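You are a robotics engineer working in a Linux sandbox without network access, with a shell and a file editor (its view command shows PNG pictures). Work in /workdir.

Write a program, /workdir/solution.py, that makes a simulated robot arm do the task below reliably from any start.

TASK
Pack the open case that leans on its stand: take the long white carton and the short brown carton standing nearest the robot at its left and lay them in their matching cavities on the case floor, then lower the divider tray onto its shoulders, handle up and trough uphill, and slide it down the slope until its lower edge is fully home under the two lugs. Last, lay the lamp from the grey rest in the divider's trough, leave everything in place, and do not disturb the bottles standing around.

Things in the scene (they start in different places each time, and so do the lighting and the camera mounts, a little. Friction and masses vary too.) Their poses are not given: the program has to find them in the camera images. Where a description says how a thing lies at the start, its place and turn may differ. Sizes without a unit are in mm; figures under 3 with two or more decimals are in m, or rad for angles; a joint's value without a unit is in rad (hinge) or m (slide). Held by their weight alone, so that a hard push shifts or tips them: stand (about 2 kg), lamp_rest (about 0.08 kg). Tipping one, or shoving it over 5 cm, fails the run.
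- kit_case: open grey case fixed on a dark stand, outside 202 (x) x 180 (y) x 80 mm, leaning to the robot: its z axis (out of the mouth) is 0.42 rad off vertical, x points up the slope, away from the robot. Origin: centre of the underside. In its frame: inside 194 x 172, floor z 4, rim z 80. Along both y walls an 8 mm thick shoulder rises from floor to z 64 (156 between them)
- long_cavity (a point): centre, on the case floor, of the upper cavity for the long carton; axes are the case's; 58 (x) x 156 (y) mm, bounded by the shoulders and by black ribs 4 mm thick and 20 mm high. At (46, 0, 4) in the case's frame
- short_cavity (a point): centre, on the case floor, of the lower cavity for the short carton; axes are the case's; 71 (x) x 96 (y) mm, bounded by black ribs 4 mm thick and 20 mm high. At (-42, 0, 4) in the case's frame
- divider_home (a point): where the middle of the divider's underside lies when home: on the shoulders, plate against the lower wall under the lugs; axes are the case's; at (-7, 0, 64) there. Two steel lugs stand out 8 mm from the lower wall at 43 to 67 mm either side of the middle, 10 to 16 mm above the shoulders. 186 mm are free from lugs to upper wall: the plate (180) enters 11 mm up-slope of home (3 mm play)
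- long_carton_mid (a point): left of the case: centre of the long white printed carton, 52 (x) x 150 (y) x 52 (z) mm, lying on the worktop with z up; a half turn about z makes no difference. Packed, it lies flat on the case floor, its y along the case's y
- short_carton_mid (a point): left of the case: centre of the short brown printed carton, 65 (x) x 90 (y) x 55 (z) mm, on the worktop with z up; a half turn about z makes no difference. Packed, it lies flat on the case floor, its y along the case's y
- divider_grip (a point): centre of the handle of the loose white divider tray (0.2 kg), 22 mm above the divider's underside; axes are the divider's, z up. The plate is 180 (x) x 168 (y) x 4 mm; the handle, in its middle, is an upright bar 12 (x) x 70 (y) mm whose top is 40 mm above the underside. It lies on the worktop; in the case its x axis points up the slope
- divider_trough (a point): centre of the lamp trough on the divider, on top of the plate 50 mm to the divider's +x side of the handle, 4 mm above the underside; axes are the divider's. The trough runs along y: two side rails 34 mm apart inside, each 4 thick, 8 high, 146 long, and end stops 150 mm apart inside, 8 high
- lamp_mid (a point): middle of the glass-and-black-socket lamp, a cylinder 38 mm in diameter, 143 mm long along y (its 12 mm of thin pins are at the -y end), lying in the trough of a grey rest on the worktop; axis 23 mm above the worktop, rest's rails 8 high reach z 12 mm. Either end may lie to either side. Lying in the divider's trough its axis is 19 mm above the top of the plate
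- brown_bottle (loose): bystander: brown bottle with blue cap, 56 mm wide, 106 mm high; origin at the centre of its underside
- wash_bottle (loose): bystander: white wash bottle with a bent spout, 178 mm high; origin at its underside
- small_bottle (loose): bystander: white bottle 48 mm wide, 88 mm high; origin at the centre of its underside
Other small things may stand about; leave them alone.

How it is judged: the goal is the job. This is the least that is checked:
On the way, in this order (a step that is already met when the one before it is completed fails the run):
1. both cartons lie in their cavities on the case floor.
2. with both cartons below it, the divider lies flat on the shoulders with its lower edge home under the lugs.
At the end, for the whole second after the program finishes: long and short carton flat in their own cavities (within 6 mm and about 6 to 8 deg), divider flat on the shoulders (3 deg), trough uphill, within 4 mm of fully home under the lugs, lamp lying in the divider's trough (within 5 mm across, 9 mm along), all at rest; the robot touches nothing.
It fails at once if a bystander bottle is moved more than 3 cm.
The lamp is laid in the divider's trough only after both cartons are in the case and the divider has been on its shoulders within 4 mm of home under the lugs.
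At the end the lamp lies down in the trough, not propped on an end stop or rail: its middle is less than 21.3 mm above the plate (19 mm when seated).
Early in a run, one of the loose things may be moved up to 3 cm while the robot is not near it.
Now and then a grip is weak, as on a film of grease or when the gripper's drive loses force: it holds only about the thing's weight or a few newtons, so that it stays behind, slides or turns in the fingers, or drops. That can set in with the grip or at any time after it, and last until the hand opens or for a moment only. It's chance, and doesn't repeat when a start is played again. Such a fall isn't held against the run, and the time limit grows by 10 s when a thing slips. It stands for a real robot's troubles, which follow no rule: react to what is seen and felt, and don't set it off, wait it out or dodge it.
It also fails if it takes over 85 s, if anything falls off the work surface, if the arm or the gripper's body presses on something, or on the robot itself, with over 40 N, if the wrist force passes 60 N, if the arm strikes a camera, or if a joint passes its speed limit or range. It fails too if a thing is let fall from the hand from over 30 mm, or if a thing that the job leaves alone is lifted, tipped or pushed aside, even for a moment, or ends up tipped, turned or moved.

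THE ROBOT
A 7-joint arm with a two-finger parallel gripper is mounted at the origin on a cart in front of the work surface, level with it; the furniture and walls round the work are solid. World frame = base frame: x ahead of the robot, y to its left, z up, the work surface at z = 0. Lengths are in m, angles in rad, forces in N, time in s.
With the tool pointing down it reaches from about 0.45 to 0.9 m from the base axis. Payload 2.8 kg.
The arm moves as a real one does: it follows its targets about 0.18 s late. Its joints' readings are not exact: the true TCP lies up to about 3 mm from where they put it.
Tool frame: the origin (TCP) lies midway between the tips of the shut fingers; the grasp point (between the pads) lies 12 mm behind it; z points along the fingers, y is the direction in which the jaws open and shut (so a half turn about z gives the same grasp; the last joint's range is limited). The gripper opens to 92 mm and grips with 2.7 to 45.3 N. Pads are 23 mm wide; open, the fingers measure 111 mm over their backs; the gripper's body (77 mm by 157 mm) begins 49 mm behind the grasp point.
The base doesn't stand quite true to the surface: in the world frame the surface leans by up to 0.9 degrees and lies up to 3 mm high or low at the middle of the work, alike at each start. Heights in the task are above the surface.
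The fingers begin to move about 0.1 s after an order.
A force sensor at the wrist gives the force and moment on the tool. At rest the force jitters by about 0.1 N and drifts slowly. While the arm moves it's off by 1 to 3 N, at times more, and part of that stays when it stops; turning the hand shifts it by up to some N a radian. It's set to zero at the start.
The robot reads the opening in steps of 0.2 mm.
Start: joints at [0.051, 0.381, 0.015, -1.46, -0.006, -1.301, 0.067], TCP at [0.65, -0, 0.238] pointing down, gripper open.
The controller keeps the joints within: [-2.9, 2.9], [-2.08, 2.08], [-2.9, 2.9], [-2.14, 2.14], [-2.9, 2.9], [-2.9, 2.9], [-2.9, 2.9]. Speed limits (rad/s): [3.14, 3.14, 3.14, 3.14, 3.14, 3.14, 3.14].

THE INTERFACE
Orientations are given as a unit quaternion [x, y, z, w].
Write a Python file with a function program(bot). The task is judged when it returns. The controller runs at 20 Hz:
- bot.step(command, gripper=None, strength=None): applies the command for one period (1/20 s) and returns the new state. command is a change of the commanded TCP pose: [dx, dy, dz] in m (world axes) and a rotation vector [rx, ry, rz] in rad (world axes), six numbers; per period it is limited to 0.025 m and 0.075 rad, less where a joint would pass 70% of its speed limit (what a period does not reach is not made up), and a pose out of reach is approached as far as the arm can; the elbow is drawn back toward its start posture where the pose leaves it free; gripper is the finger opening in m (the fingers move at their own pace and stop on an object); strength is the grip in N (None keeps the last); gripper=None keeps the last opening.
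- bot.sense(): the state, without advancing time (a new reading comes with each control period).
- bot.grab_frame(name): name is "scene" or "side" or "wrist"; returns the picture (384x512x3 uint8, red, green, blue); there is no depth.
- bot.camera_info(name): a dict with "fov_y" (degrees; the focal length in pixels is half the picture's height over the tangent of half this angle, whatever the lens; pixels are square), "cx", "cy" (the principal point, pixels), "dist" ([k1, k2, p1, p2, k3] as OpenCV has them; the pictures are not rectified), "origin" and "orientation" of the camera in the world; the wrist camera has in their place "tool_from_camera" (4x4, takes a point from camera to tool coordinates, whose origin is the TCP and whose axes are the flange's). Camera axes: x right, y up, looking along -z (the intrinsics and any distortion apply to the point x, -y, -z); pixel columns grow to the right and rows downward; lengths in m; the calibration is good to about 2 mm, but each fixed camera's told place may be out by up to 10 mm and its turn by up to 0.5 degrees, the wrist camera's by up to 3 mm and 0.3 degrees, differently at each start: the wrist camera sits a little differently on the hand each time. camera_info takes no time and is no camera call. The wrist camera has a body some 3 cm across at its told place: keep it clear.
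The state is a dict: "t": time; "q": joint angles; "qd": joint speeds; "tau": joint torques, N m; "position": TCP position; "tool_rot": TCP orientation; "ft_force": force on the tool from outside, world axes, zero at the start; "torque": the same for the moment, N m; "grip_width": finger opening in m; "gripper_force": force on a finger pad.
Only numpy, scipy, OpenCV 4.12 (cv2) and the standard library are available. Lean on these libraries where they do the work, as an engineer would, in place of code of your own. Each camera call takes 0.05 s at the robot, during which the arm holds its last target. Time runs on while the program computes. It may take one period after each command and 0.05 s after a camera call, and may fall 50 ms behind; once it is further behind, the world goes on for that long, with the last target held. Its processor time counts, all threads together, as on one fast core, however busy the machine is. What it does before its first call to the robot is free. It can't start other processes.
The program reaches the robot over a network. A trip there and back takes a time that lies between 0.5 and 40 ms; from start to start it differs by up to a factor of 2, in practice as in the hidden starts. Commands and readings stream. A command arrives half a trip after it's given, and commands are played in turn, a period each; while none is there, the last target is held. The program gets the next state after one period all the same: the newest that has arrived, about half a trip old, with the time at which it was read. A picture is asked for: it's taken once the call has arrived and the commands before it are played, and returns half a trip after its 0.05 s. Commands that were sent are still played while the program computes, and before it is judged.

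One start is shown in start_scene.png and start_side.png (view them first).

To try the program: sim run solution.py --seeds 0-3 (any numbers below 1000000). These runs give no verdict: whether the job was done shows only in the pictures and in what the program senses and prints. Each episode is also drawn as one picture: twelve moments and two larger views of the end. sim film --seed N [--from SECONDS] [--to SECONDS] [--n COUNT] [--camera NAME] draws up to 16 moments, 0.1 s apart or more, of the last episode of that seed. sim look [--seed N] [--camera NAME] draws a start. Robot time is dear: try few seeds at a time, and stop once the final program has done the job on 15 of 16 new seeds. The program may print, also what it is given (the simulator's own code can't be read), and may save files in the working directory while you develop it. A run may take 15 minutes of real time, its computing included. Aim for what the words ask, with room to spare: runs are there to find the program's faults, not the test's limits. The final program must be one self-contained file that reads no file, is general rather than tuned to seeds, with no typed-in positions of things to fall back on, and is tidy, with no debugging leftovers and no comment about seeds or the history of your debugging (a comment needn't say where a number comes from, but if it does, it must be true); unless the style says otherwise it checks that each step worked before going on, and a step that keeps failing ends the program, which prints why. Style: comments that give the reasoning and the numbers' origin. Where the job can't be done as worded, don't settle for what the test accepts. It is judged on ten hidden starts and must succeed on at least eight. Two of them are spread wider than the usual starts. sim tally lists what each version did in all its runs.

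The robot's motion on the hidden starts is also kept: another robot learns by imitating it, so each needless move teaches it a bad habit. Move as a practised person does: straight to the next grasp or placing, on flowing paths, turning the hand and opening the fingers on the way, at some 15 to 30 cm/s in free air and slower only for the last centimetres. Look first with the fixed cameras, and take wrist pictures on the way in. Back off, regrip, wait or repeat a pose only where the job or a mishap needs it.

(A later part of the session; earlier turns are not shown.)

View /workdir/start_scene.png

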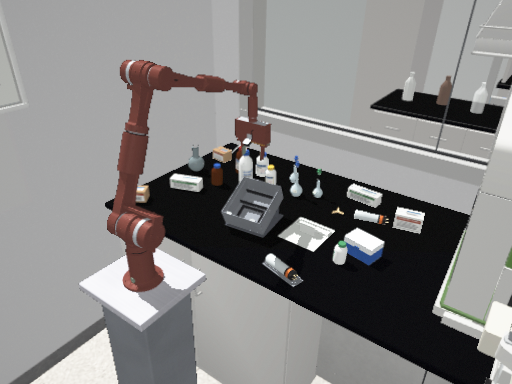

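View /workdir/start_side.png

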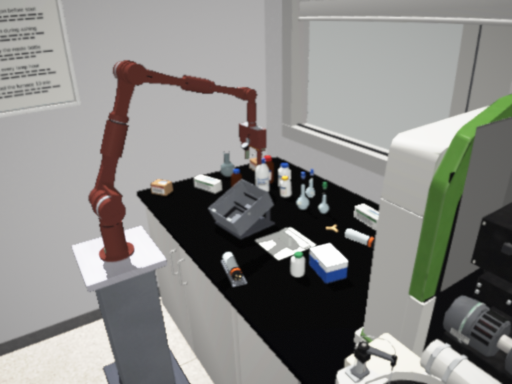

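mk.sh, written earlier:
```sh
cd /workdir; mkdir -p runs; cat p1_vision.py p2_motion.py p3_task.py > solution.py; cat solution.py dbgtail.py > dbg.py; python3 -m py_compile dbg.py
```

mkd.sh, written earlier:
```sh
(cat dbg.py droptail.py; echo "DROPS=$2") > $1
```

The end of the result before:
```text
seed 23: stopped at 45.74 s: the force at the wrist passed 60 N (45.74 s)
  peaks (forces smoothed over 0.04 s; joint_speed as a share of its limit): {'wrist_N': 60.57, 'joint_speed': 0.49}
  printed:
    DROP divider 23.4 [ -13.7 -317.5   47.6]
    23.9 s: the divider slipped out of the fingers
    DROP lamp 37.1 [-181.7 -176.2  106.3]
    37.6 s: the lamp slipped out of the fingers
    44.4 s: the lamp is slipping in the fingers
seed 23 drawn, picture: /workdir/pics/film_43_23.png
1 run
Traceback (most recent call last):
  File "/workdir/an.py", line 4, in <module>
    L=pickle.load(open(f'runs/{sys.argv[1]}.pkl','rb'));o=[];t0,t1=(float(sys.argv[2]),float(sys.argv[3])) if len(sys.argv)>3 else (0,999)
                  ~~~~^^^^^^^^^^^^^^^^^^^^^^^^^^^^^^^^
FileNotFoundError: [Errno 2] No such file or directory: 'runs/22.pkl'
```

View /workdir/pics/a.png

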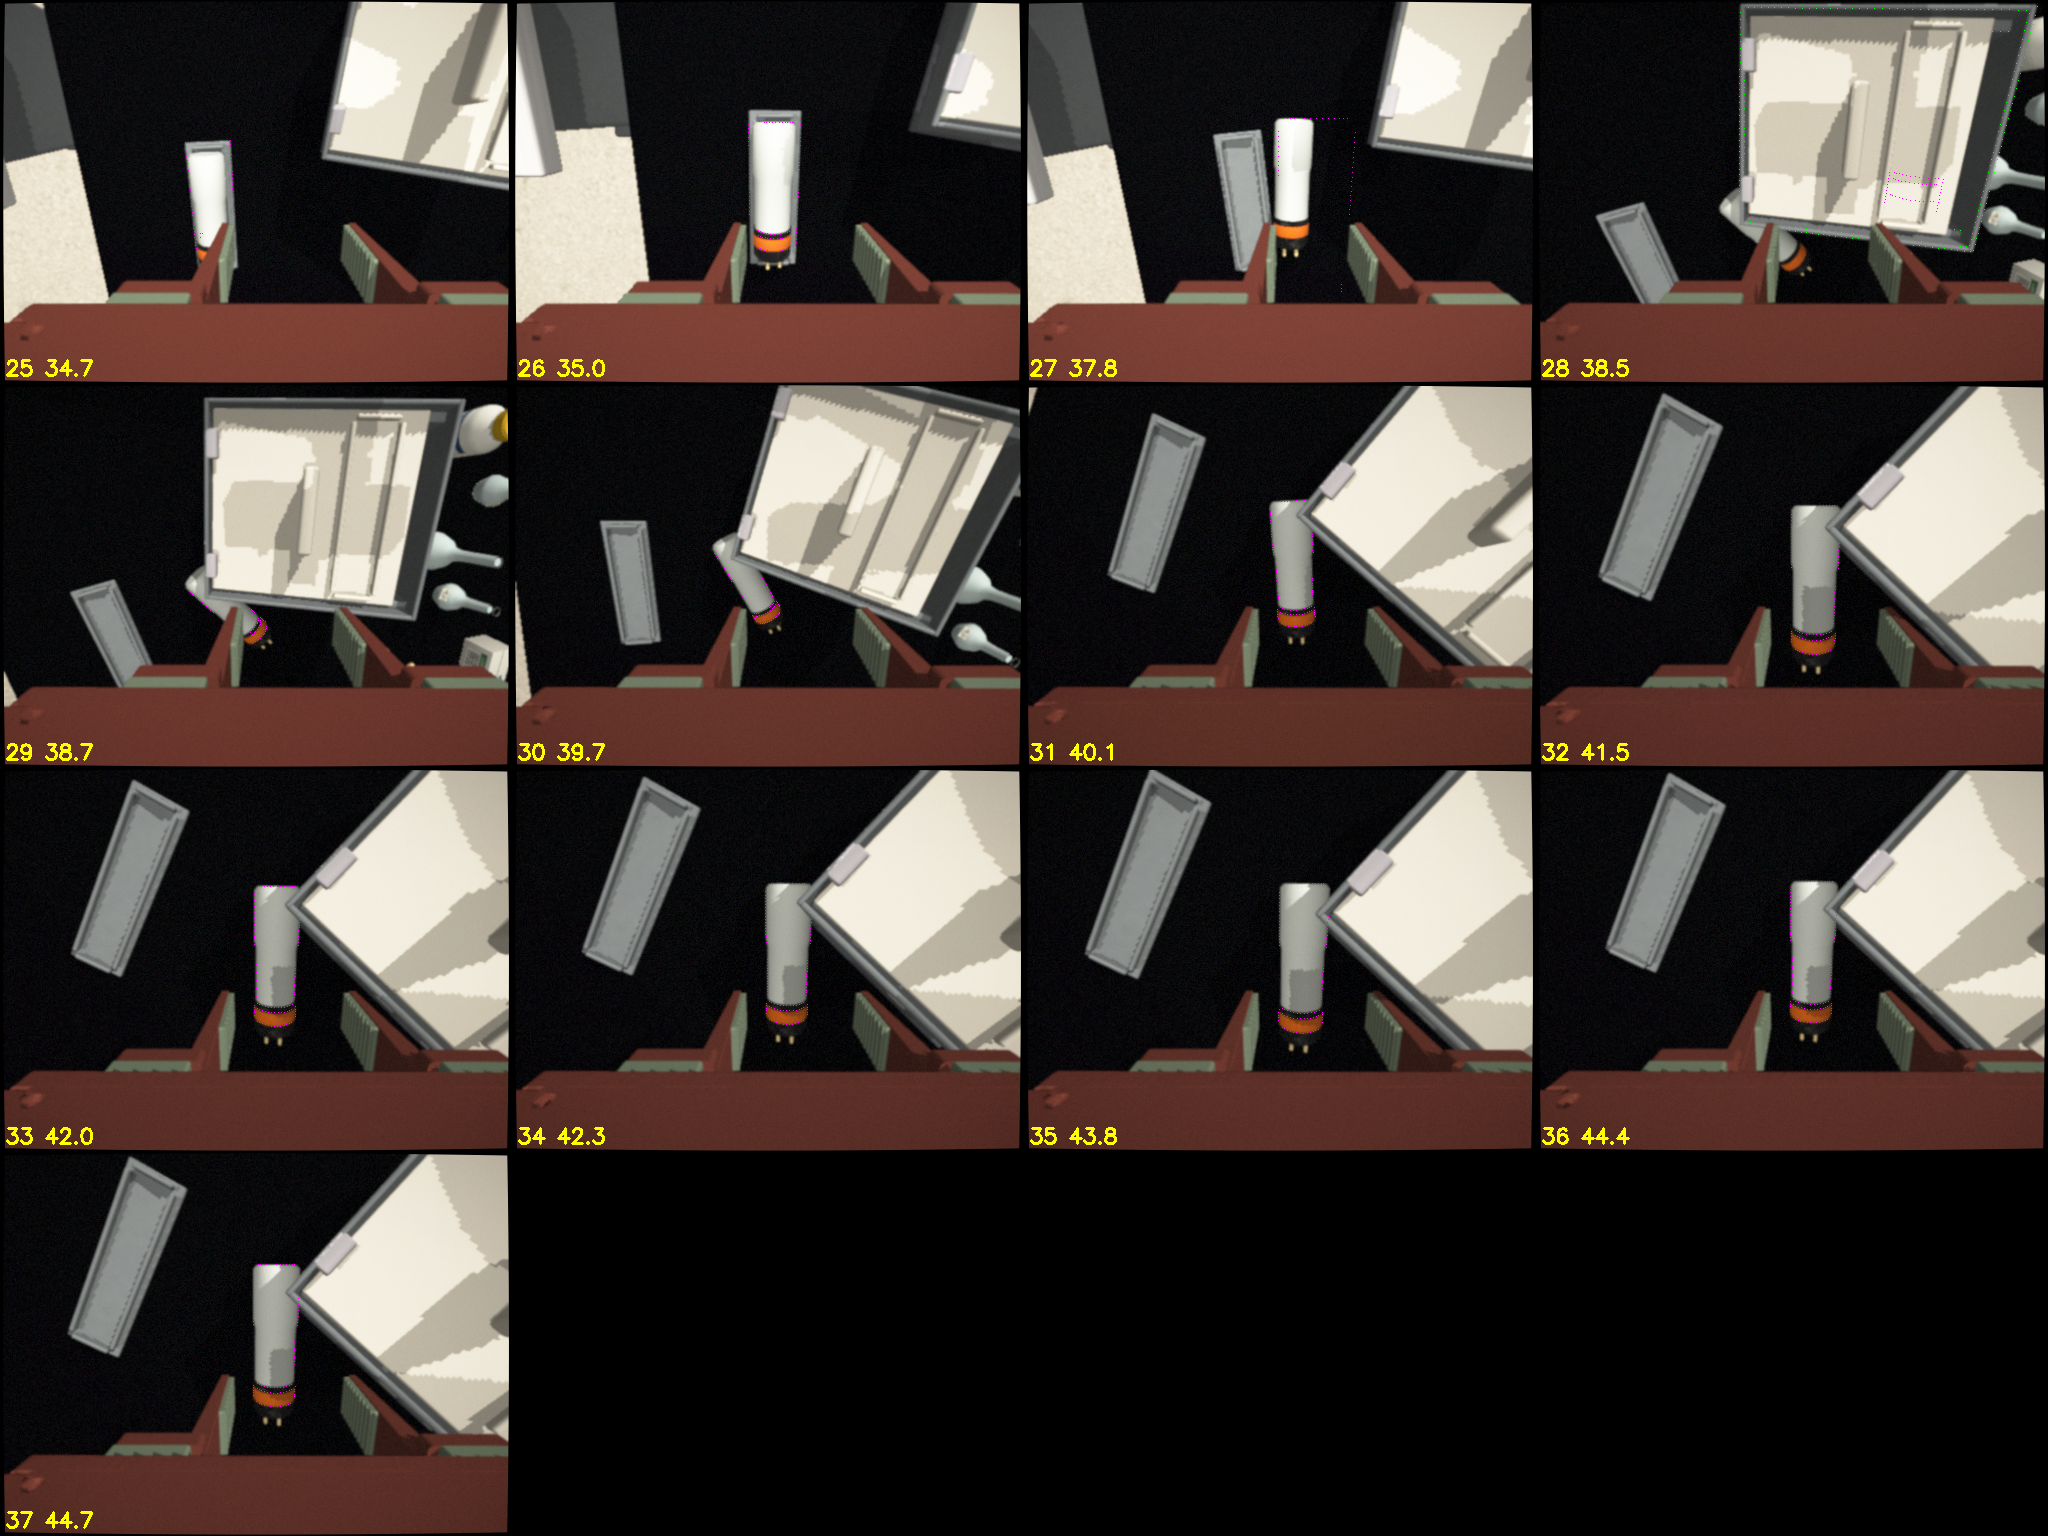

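```bash
cd /workdir && sim film --seed 23 --from 42.5 --to 45.8 --n 12 --camera wrist
```

```text
picture: /workdir/pics/part_0_23.png
```

View /workdir/pics/part_0_23.png

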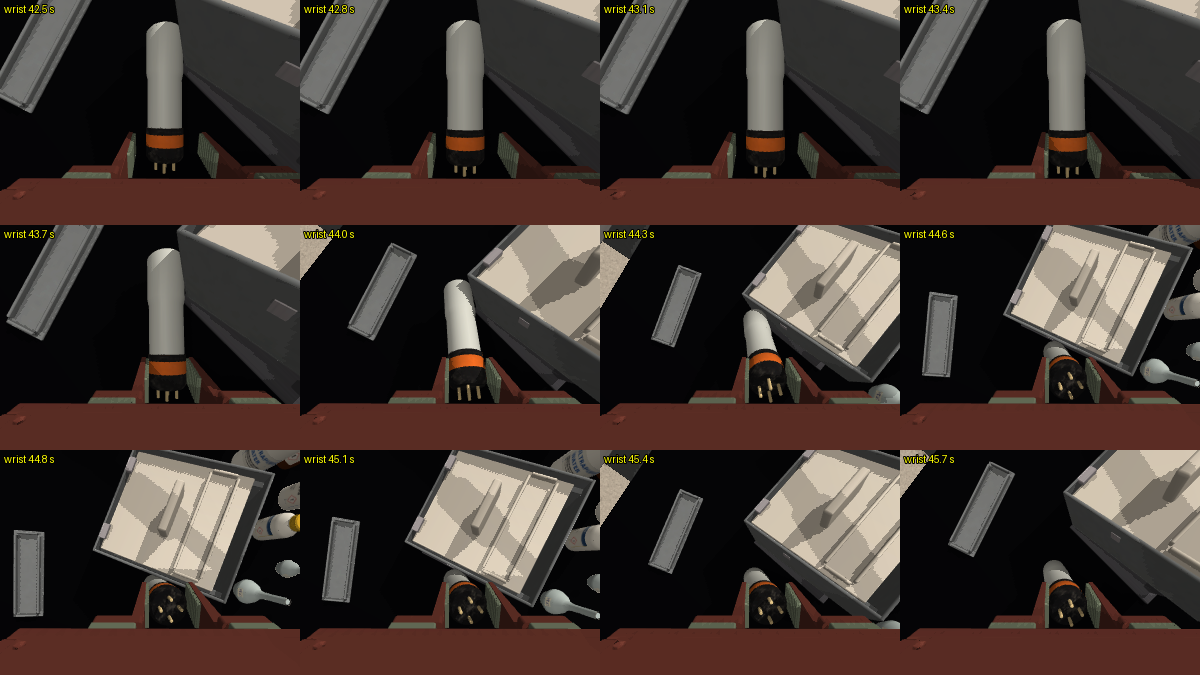

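```bash
cd /workdir && python3 - <<'E'
def sub(f,a,b,n=1):
    s=open(f).read();assert s.count(a)==n,(f,a,s.count(a));open(f,'w').write(s.replace(a,b))
def cut(f,a,b,new):
    s=open(f).read();i=s.index(a);j=s.index(b,i);open(f,'w').write(s[:i]+new+s[j:])
t='p3_task.py';m='p2_motion.py'
sub(m,'''        if self.held:
            if self.state["grip_width"]''','''        if not self.touching and np.linalg.norm(self.state["ft_force"]) > 25:  # more than any seating
            self.stop()
            self.touching = True
            raise Mishap("the hand bumped into something")
        if self.held:
            if self.state["grip_width"]''')
sub(m,'0.9 * self.held.strength','0.9 * self.strength')
cut(t,'        hand = thing.spot @ inv(thing.in_hand)','        arm.open_to(max(','''        # It may have swung and hang half its length low, so the whole way down is felt for,
        # with a grip light enough for it to pivot flat again.
        self.travel(frame(Z * 0.07) @ thing.spot @ inv(thing.in_hand))
        arm.finish()
        arm.strength = 10
        arm.press(-Z, 0.09, 0.035, limit=6)
''')
sub(t,'''            lifted = arm.goal[2] + (0.12 if thing is self.lamp else 0.04)
''','''            lifted = arm.goal[2] + (0.12 if thing is self.lamp else 0.04)
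            if self.gaps(arm.goal + np.outer((0.03, 0.06, 0.09), np.eye(6)[2])).min() < 0.003:
                away = (arm.goal[:3] - self.case[:3, 3]) * (1, 1, 0)  # out from under the case's overhang
                arm.shift(0.04 * away / np.linalg.norm(away) + Z * 0.015)
                arm.finish(early=0.1)
''')
sub(t,'''        arm.brake()
        if arm.held:
            self.put_back(thing)
''','''        arm.brake()
        if arm.held:
            arm.wait(0.3)
            self.put_back(thing)
''')
sub(t,'''        if self.over_case(arm.pose[:3, 3]):
            self.lift_out(thing)
''','''        arm.touching = False
        if self.over_case(arm.pose[:3, 3]):
            self.lift_out(thing)
''')
E
sed -n '/def put_back/,/def recover/p' p3_task.py
sh mk.sh
sh mkd.sh dB.py "{'divider':'z>.09','lamp':'z>.07'}"
cat >> dB.py <<'E'
_hf=Job.hand_for
def hf(self,thing,T):
    h=_hf(self,thing,T)
    return h@thing.in_hand@frame(-Y*.007)@inv(thing.in_hand) if thing is self.lamp else h
Job.hand_for=hf
E
sim run dB.py --seeds 23; python3 an.py 22 34 70
```

View /workdir/pics/a.png

```text
    def put_back(self, thing):
        """Set a thing that is held badly down where it came from, to take it afresh."""
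        arm = self.arm
        arm.touching = False
        if self.over_case(arm.pose[:3, 3]):
            self.lift_out(thing)
        # It may have swung and hang half its length low, so the whole way down is felt for,
        # with a grip light enough for it to pivot flat again.
        self.travel(frame(Z * 0.07) @ thing.spot @ inv(thing.in_hand))
        arm.finish()
        arm.strength = 10
        arm.press(-Z, 0.09, 0.035, limit=6)
        arm.open_to(max(thing.opening, min(arm.state["grip_width"] + 0.016, 0.092)))
        thing.pose, thing.astray = thing.spot, False
        arm.shift(-arm.pose[:3, 2] * 0.1)
        arm.finish()

    def recover(self, thing):
seed 23: ran (56.69 s)
  peaks (forces smoothed over 0.04 s; joint_speed as a share of its limit): {'wrist_N': 14.75, 'joint_speed': 0.49}
  printed:
    DROP divider 23.5 [ -13.1 -317.5   47.9]
    24.0 s: the divider slipped out of the fingers
    DROP lamp 37.5 [-181.6 -176.   106.1]
    38.0 s: the lamp slipped out of the fingers
    48.5 s: the lamp is not seen to lie right
    54.3 s: the jaws closed to 41 mm, not on the lamp
    packed
    run 22
seed 23 drawn, picture: /workdir/pics/film_44_23.png
1 run
25 34.8  | lamp w [ 387.5 -149.9   31.4] [-0.6  0.7 -0.3] a0.89 s0.60
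26 35.1  | lamp w [ 387.3 -170.9   34. ] [-0.4  0.6 -0.3] a0.97 s1.00
27 37.9  | lamp hand [-1.2  0.6 -6.4] [-0.  -0.1 -0.2] a0.29 s0.38
28 38.6  | case w [626.8 -29.8  62.9] [ -9.4 -23.6  -0.5] a0.90 s0.42 | lamp incase [42.8  1.2 87. ] [ 0. -0. -0.] a0.15 s1.00
29 38.9  | lamp w [ 528.8 -147.9   25.1] [39.7  0.7  0.2] a0.98 s0.55
30 40.2  | lamp w [ 529.6 -147.6   26.9] [39.3  0.7  0.2] a0.99 s0.87
31 40.6  | lamp w [ 529.5 -147.7   27.8] [39.1  0.7  0.3] a1.00 s0.91
32 45.2  | lamp w [ 522.7 -169.   165.4] [34.7 -1.1 -2.1] a0.91 s0.56
33 45.7  | case w [627.4 -31.4  61.1] [ -9.2 -23.6  -0.4] a0.94 s0.40
34 46.1  | case w [626.6 -31.3  61. ] [ -9.2 -23.6  -0.4] a0.95 s0.38
35 48.4  | case w [626.8 -31.5  61.2] [ -9.3 -23.6  -0.4] a0.97 s0.47 | lamp incase [41.   1.3 86.1] [-0.2  0.   0.1] a0.33 s1.00
36 48.9  | case w [627.1 -31.4  61.4] [ -9.3 -23.6  -0.4] a0.97 s0.49 | lamp incase [41.1  1.2 86.2] [-0.2  0.   0.1] a0.36 s1.00
37 49.2 
40 50.1  | case w [627.5 -29.6  61.1] [ -9.3 -23.6  -0.4] a1.00 s0.49 | lamp incase [ 41.5 -10.5  74.3] [-0.5  0.7 -6.1] a0.98 s1.00
41 51.1  | lamp incase [40.9 -8.  77.7] [-0.4  0.6 -4.3] a0.98 s1.00
42 55.2  | case w [626.4 -28.7  60.6] [ -9.2 -23.7  -0.4] a0.86 s0.40 | lamp incase [40.8 -5.2 87.9] [-0.3  0.  -0. ] a0.93 s1.00
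3.5417 press None [-89.3 246.8  12.3]
8.5083 press [-3.2  0.8  5.1] [46.6  0.6 30.4]
13.2167 press None [-255.   407.8   87.5]
18.5333 press [-2.7  0.2  4.7] [-41.7   0.9  30.8]
22.5417 press None [ -45.1 -327.6  -27.1]
27.075 press None [ -43.4 -267.4  -28. ]
31.5833 press [-4.5  0.4  5.3] [ 4.7 -0.1 63.4]
32.8333 press [ 3.3 -2.6  2.3] [-7.3  0.7 65.8]
36.65 press None [-209.8 -177.7   49.3]
43.55 press None [ -58.6 -159.5  -21.3]
47.5083 press [-3.   0.3  5.4] [41.9 -5.6 85.9]
53.9583 press None [41.2 -8.5 71. ]
```

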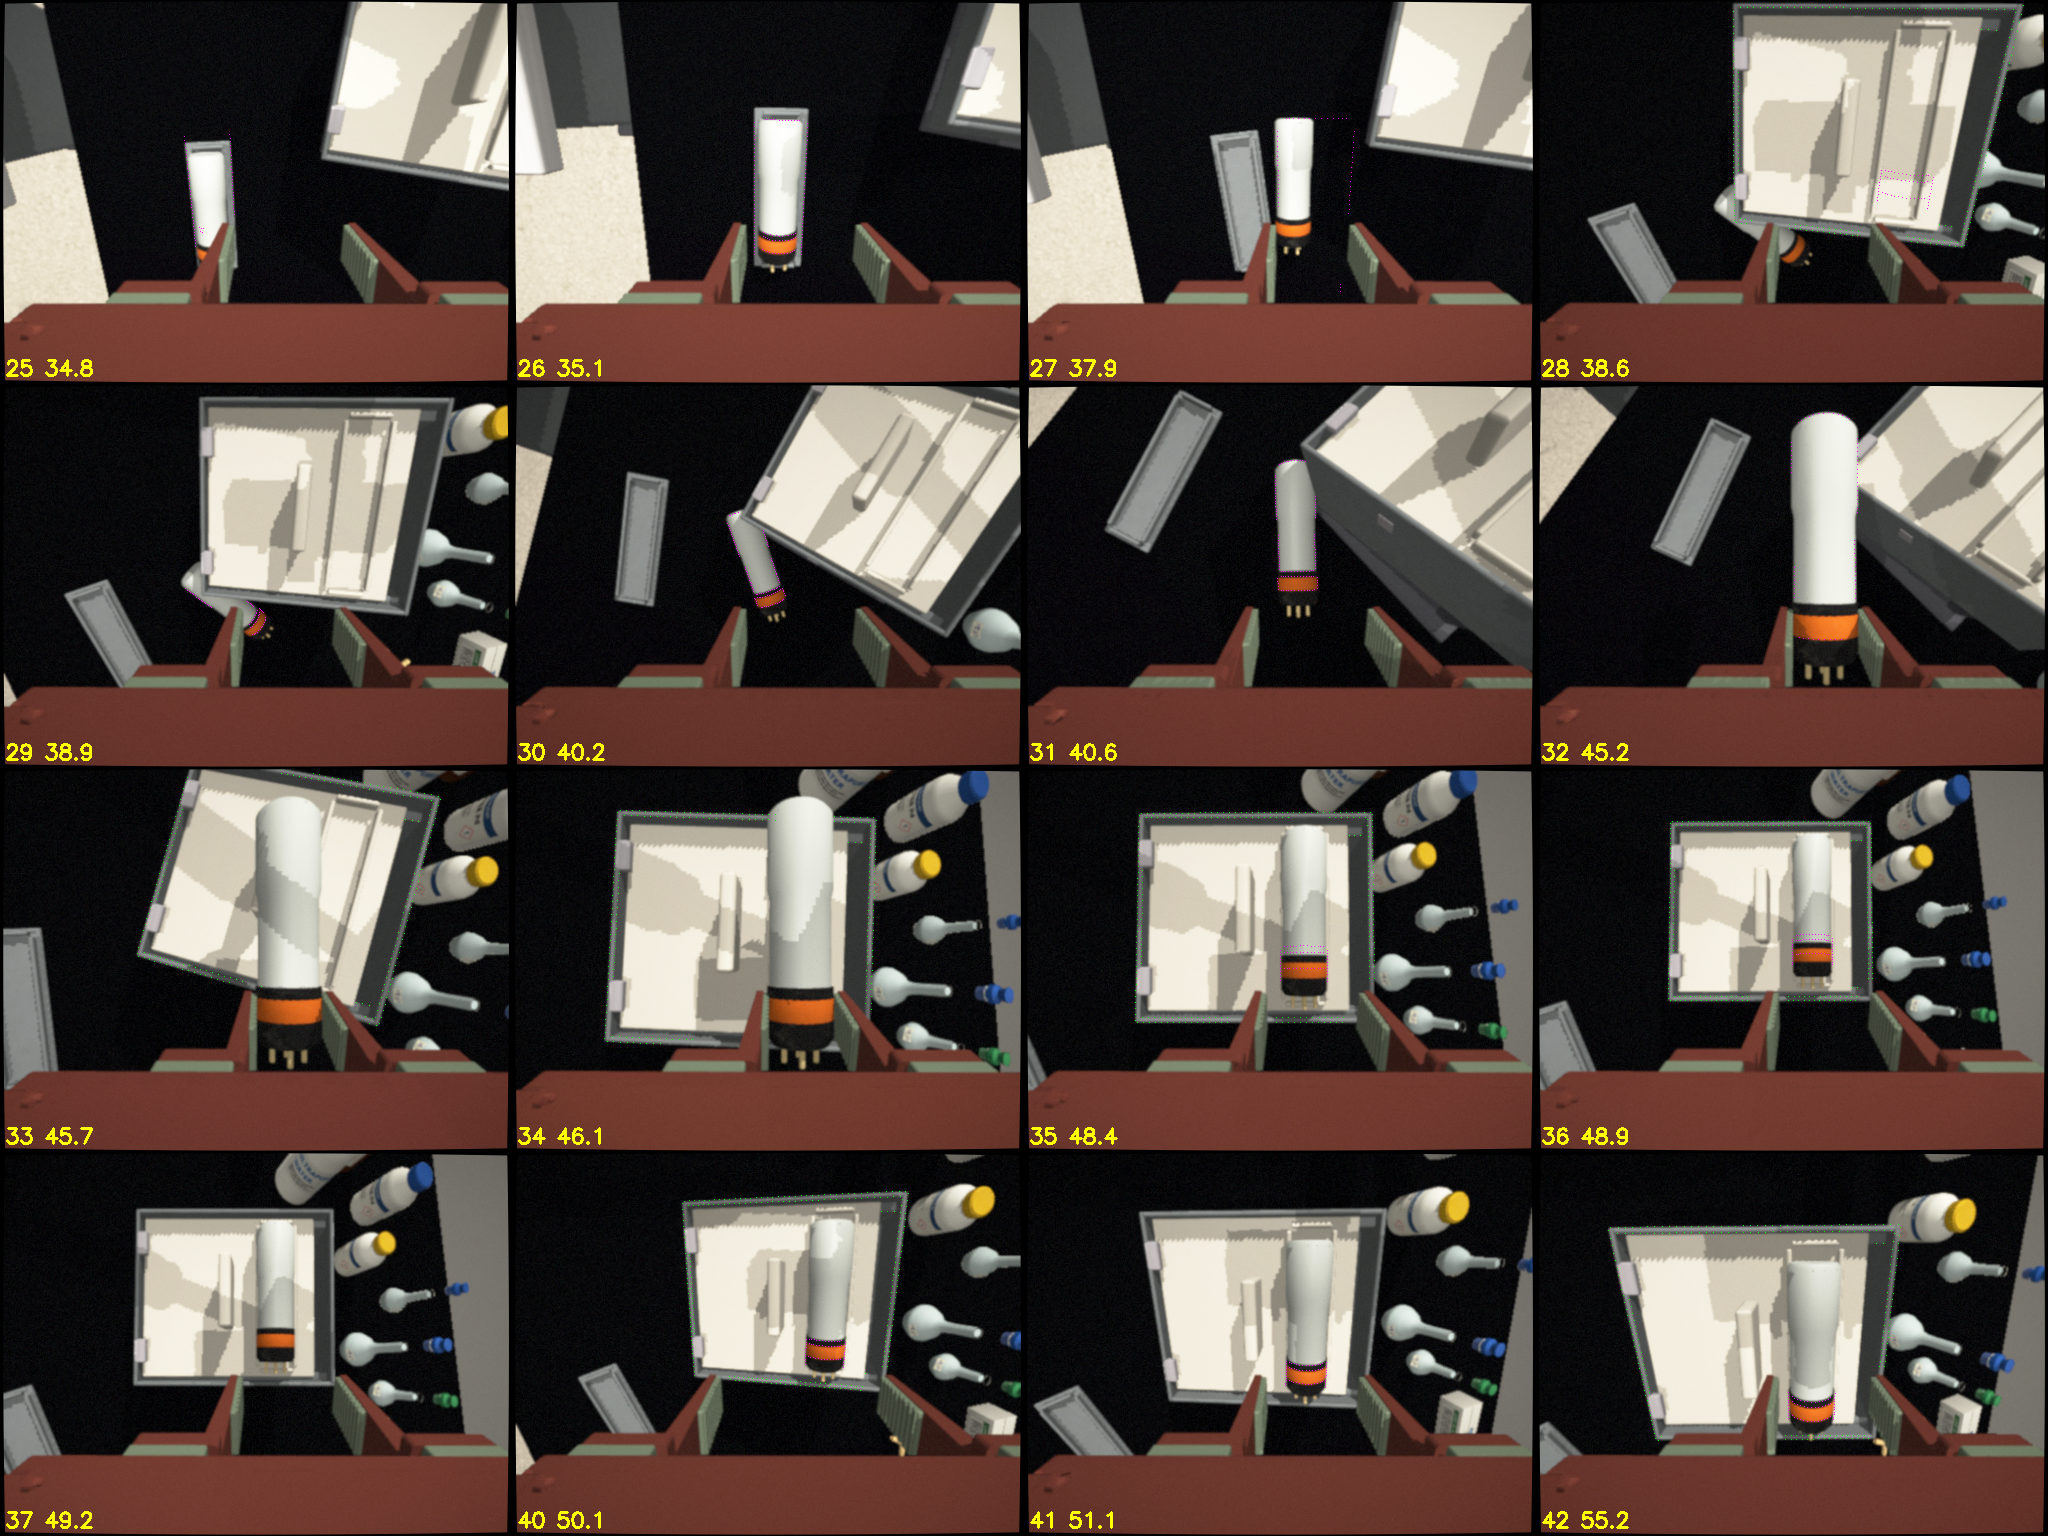

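```bash
cd /workdir && python3 - <<'E'
def sub(f,a,b,n=1):
    s=open(f).read();assert s.count(a)==n,(f,a,s.count(a));open(f,'w').write(s.replace(a,b))
def cut(f,a,b,new):
    s=open(f).read();i=s.index(a);j=s.index(b,i);open(f,'w').write(s[:i]+new+s[j:])
t='p3_task.py';m='p2_motion.py';v='p1_vision.py'
cut(v,'def find_astray(','def same_marks(','''def fit_astray(view, thing, guess, case, others):
    """The lamp's socket says little of its depth, but the lamp can only lie flat on the divider."""
    spread = LYING if thing.name == "lamp" else ADRIFT
    return fit(view, thing.shape, guess, spread, others, (8, 6, 4, 3, 2), case[:3, :3])


def find_astray(view, thing, case, others):
    """A thing that has come down in or on the case."""
    axes = case[:3, :3]
    if thing.name == "lamp":  # in the trough, or rolled down to the handle
        ends = np.pi * (thing.pose[:3, 1] @ axes[:, 1] < 0)
        poses = [case @ frame((0.03, 0, 0.089), turn(Z * (ends + yaw))) for yaw in span(0.3, 0.06)]
        shifts = grid(span(0.021, 0.003), span(0.021, 0.003), [0]) @ axes.T
    else:  # below where it was last held; its downhill edge lands first, on a rib or a lug
        rolls = span(0.3, 0.1) if thing.name == "divider" else np.arange(-0.3, 0.8, 0.175)
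        tips = grid(span(0.24, 0.12), rolls, span(0.24, 0.12)) @ axes.T
        poses = [nudged(thing.pose, np.r_[0, 0, 0, tip]) for tip in tips]
        shifts = grid(span(0.036, 0.006), span(0.024, 0.006), np.arange(0, -0.1, -0.02))
    found = search(view, thing.shape, poses, shifts, 3, keep=16)
    matches = [fit_astray(view, thing, T, case, others) for T in found]
    return best_of(match for match in matches if plausible(view, thing, match))


''')
for f in (v,t):
    s=open(f).read().replace('ON_WORKTOP','LYING');open(f,'w').write(s)
sub(v,"LYING = (0.02,","# How far a fit may stray from its guess: shifts, then turns.\nLYING = (0.02,")
sub(t,'match = fit(view, thing.shape, thing.pose, ADRIFT, others, (6, 4, 3, 2))','match = fit_astray(view, thing, thing.pose, self.case, others)')
sub(t,'''        elif thing.astray:
            # The walls''','''        elif thing.astray and thing is self.lamp:
            # Only its socket is sure to be clear of the divider's handle.
            return thing.pose @ frame(-Y * 0.05) @ flip @ self.grip(thing)
        elif thing.astray:
            # The walls''')
sub(t,'''        match = fit(view, thing.shape, self.case @ expected, spread, self.in_the_way(), (6, 4, 3, 2), self.case[:3, :3])
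''','''        along = (0, -0.005, 0.005) if thing is self.lamp else (0,)  # its rings are 5 mm apart
        match = best_of(fit(view, thing.shape, self.case @ expected @ frame(Y * y), spread, self.in_the_way(),
                            (6, 4, 3, 2), self.case[:3, :3]) for y in along)
''')
sub(t,'''        return max(options, key=lambda hand: hand[1, 0])  # camera to the left
''','''        return max(options, key=lambda hand: hand[1, 0])  # camera to the left
''')
sub(t,'''            """Into the trough, nearly against the lower rail, which it would roll to. Being round,
            it needs no more of the case's tilt than the arm reaches with ease."""
            def lying(short_of):
                return self.seat(thing)[0] @ frame(-X * 0.0005, turn(Y * short_of))
''','''            """Into the trough, nearly against the lower rail, which it would roll to, and 2 mm toward
            its pins, which pass over an end stop as the glass does not. Being round, it needs no
            more of the case's tilt than the arm reaches with ease."""
            def lying(short_of):
                pins = np.sign(thing.in_hand[0, 1])  # the tool's x will point along the case's y
                return self.seat(thing)[0] @ frame((-0.0005, -0.002 * pins, 0), turn(Y * short_of))
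''')
E
sh mk.sh
cat > t8.py <<'E'
exec(open('t5.py').read().split('_f=fit')[0])
L=pickle.load(open('runs/22.pkl','rb'));o=[]
for i in (35,36,40,41,42):
    v=mk(L['views'][i]);case=[f for f in L['fits'] if f[0]==(40 if i==41 else i) and f[1]=='case'];case=max(case,key=lambda f:f[3])[2]
    th=N['lamp'];th.shape=LAMP['white'];th.pose=case@frame((.046,0,.09));t=time.process_time()
    m=find_astray(v,th,case,[(CASE,case)]);c=inv(case)@m.pose
    print(c[:3,3]*1e3,np.degrees(rotvec(c[:3,:3])),m.agree,m.seen,time.process_time()-t)
    m=best_of(fit(v,th.shape,case@frame((.043,.001+y,.087)),(0.003, 0.003, 0.002, 0.015, 0.015, 0.02),[],(6,4,3,2),case[:3,:3]) for y in (0,-.005,.005));print('   ',(inv(case)@m.pose)[:3,3]*1e3,m.agree)
E
python3 t8.py; sim run dbg.py --seeds 30-33
```

```text
[40.8 -5.9 87.7] [ 0.  0. -0.] 0.9836065573770492 1.0 0.12510131999999996
    [41.  -5.9 86.1] 1.0
[40.9 -6.2 88. ] [ 0.   0.  -0.2] 1.0 1.0 0.11911289700000016
    [41.1 -6.  86.1] 1.0
[40.6 -5.6 88.2] [ 0.  -0.   0.3] 1.0 1.0 0.1163211959999999
    [41.1 -5.8 87.2] 1.0
[40.5 -3.  88.1] [ 0. -0.  0.] 1.0 1.0 0.1085688800000002
    [40.7 -3.4 87.2] 0.9836065573770492
[40.5 -5.4 87.8] [ 0.  -0.   0.1] 0.8688524590163934 1.0 0.11078867399999992
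    [40.8 -5.2 87.8] 0.9508196721311475
seed 30: ran (39.26 s)
  peaks (forces smoothed over 0.04 s; joint_speed as a share of its limit): {'wrist_N': 15.77, 'joint_speed': 0.61}
  printed:
    packed
    run 24
seed 31: ran (38.36 s)
  peaks (forces smoothed over 0.04 s; joint_speed as a share of its limit): {'wrist_N': 13.18, 'joint_speed': 0.65}
  printed:
    packed
    run 23
seed 32: ran (42.13 s)
  peaks (forces smoothed over 0.04 s; joint_speed as a share of its limit): {'wrist_N': 18.32, 'joint_speed': 0.33}
  printed:
    packed
    run 26
seed 33: ran (41.68 s)
  peaks (forces smoothed over 0.04 s; joint_speed as a share of its limit): {'wrist_N': 12.7, 'joint_speed': 0.32}
  printed:
    packed
    run 25
seed 30 drawn, picture: /workdir/pics/film_48_30.png
seed 31 drawn, picture: /workdir/pics/film_48_31.png
seed 32 drawn, picture: /workdir/pics/film_48_32.png
seed 33 drawn, picture: /workdir/pics/film_48_33.png
4 run
```

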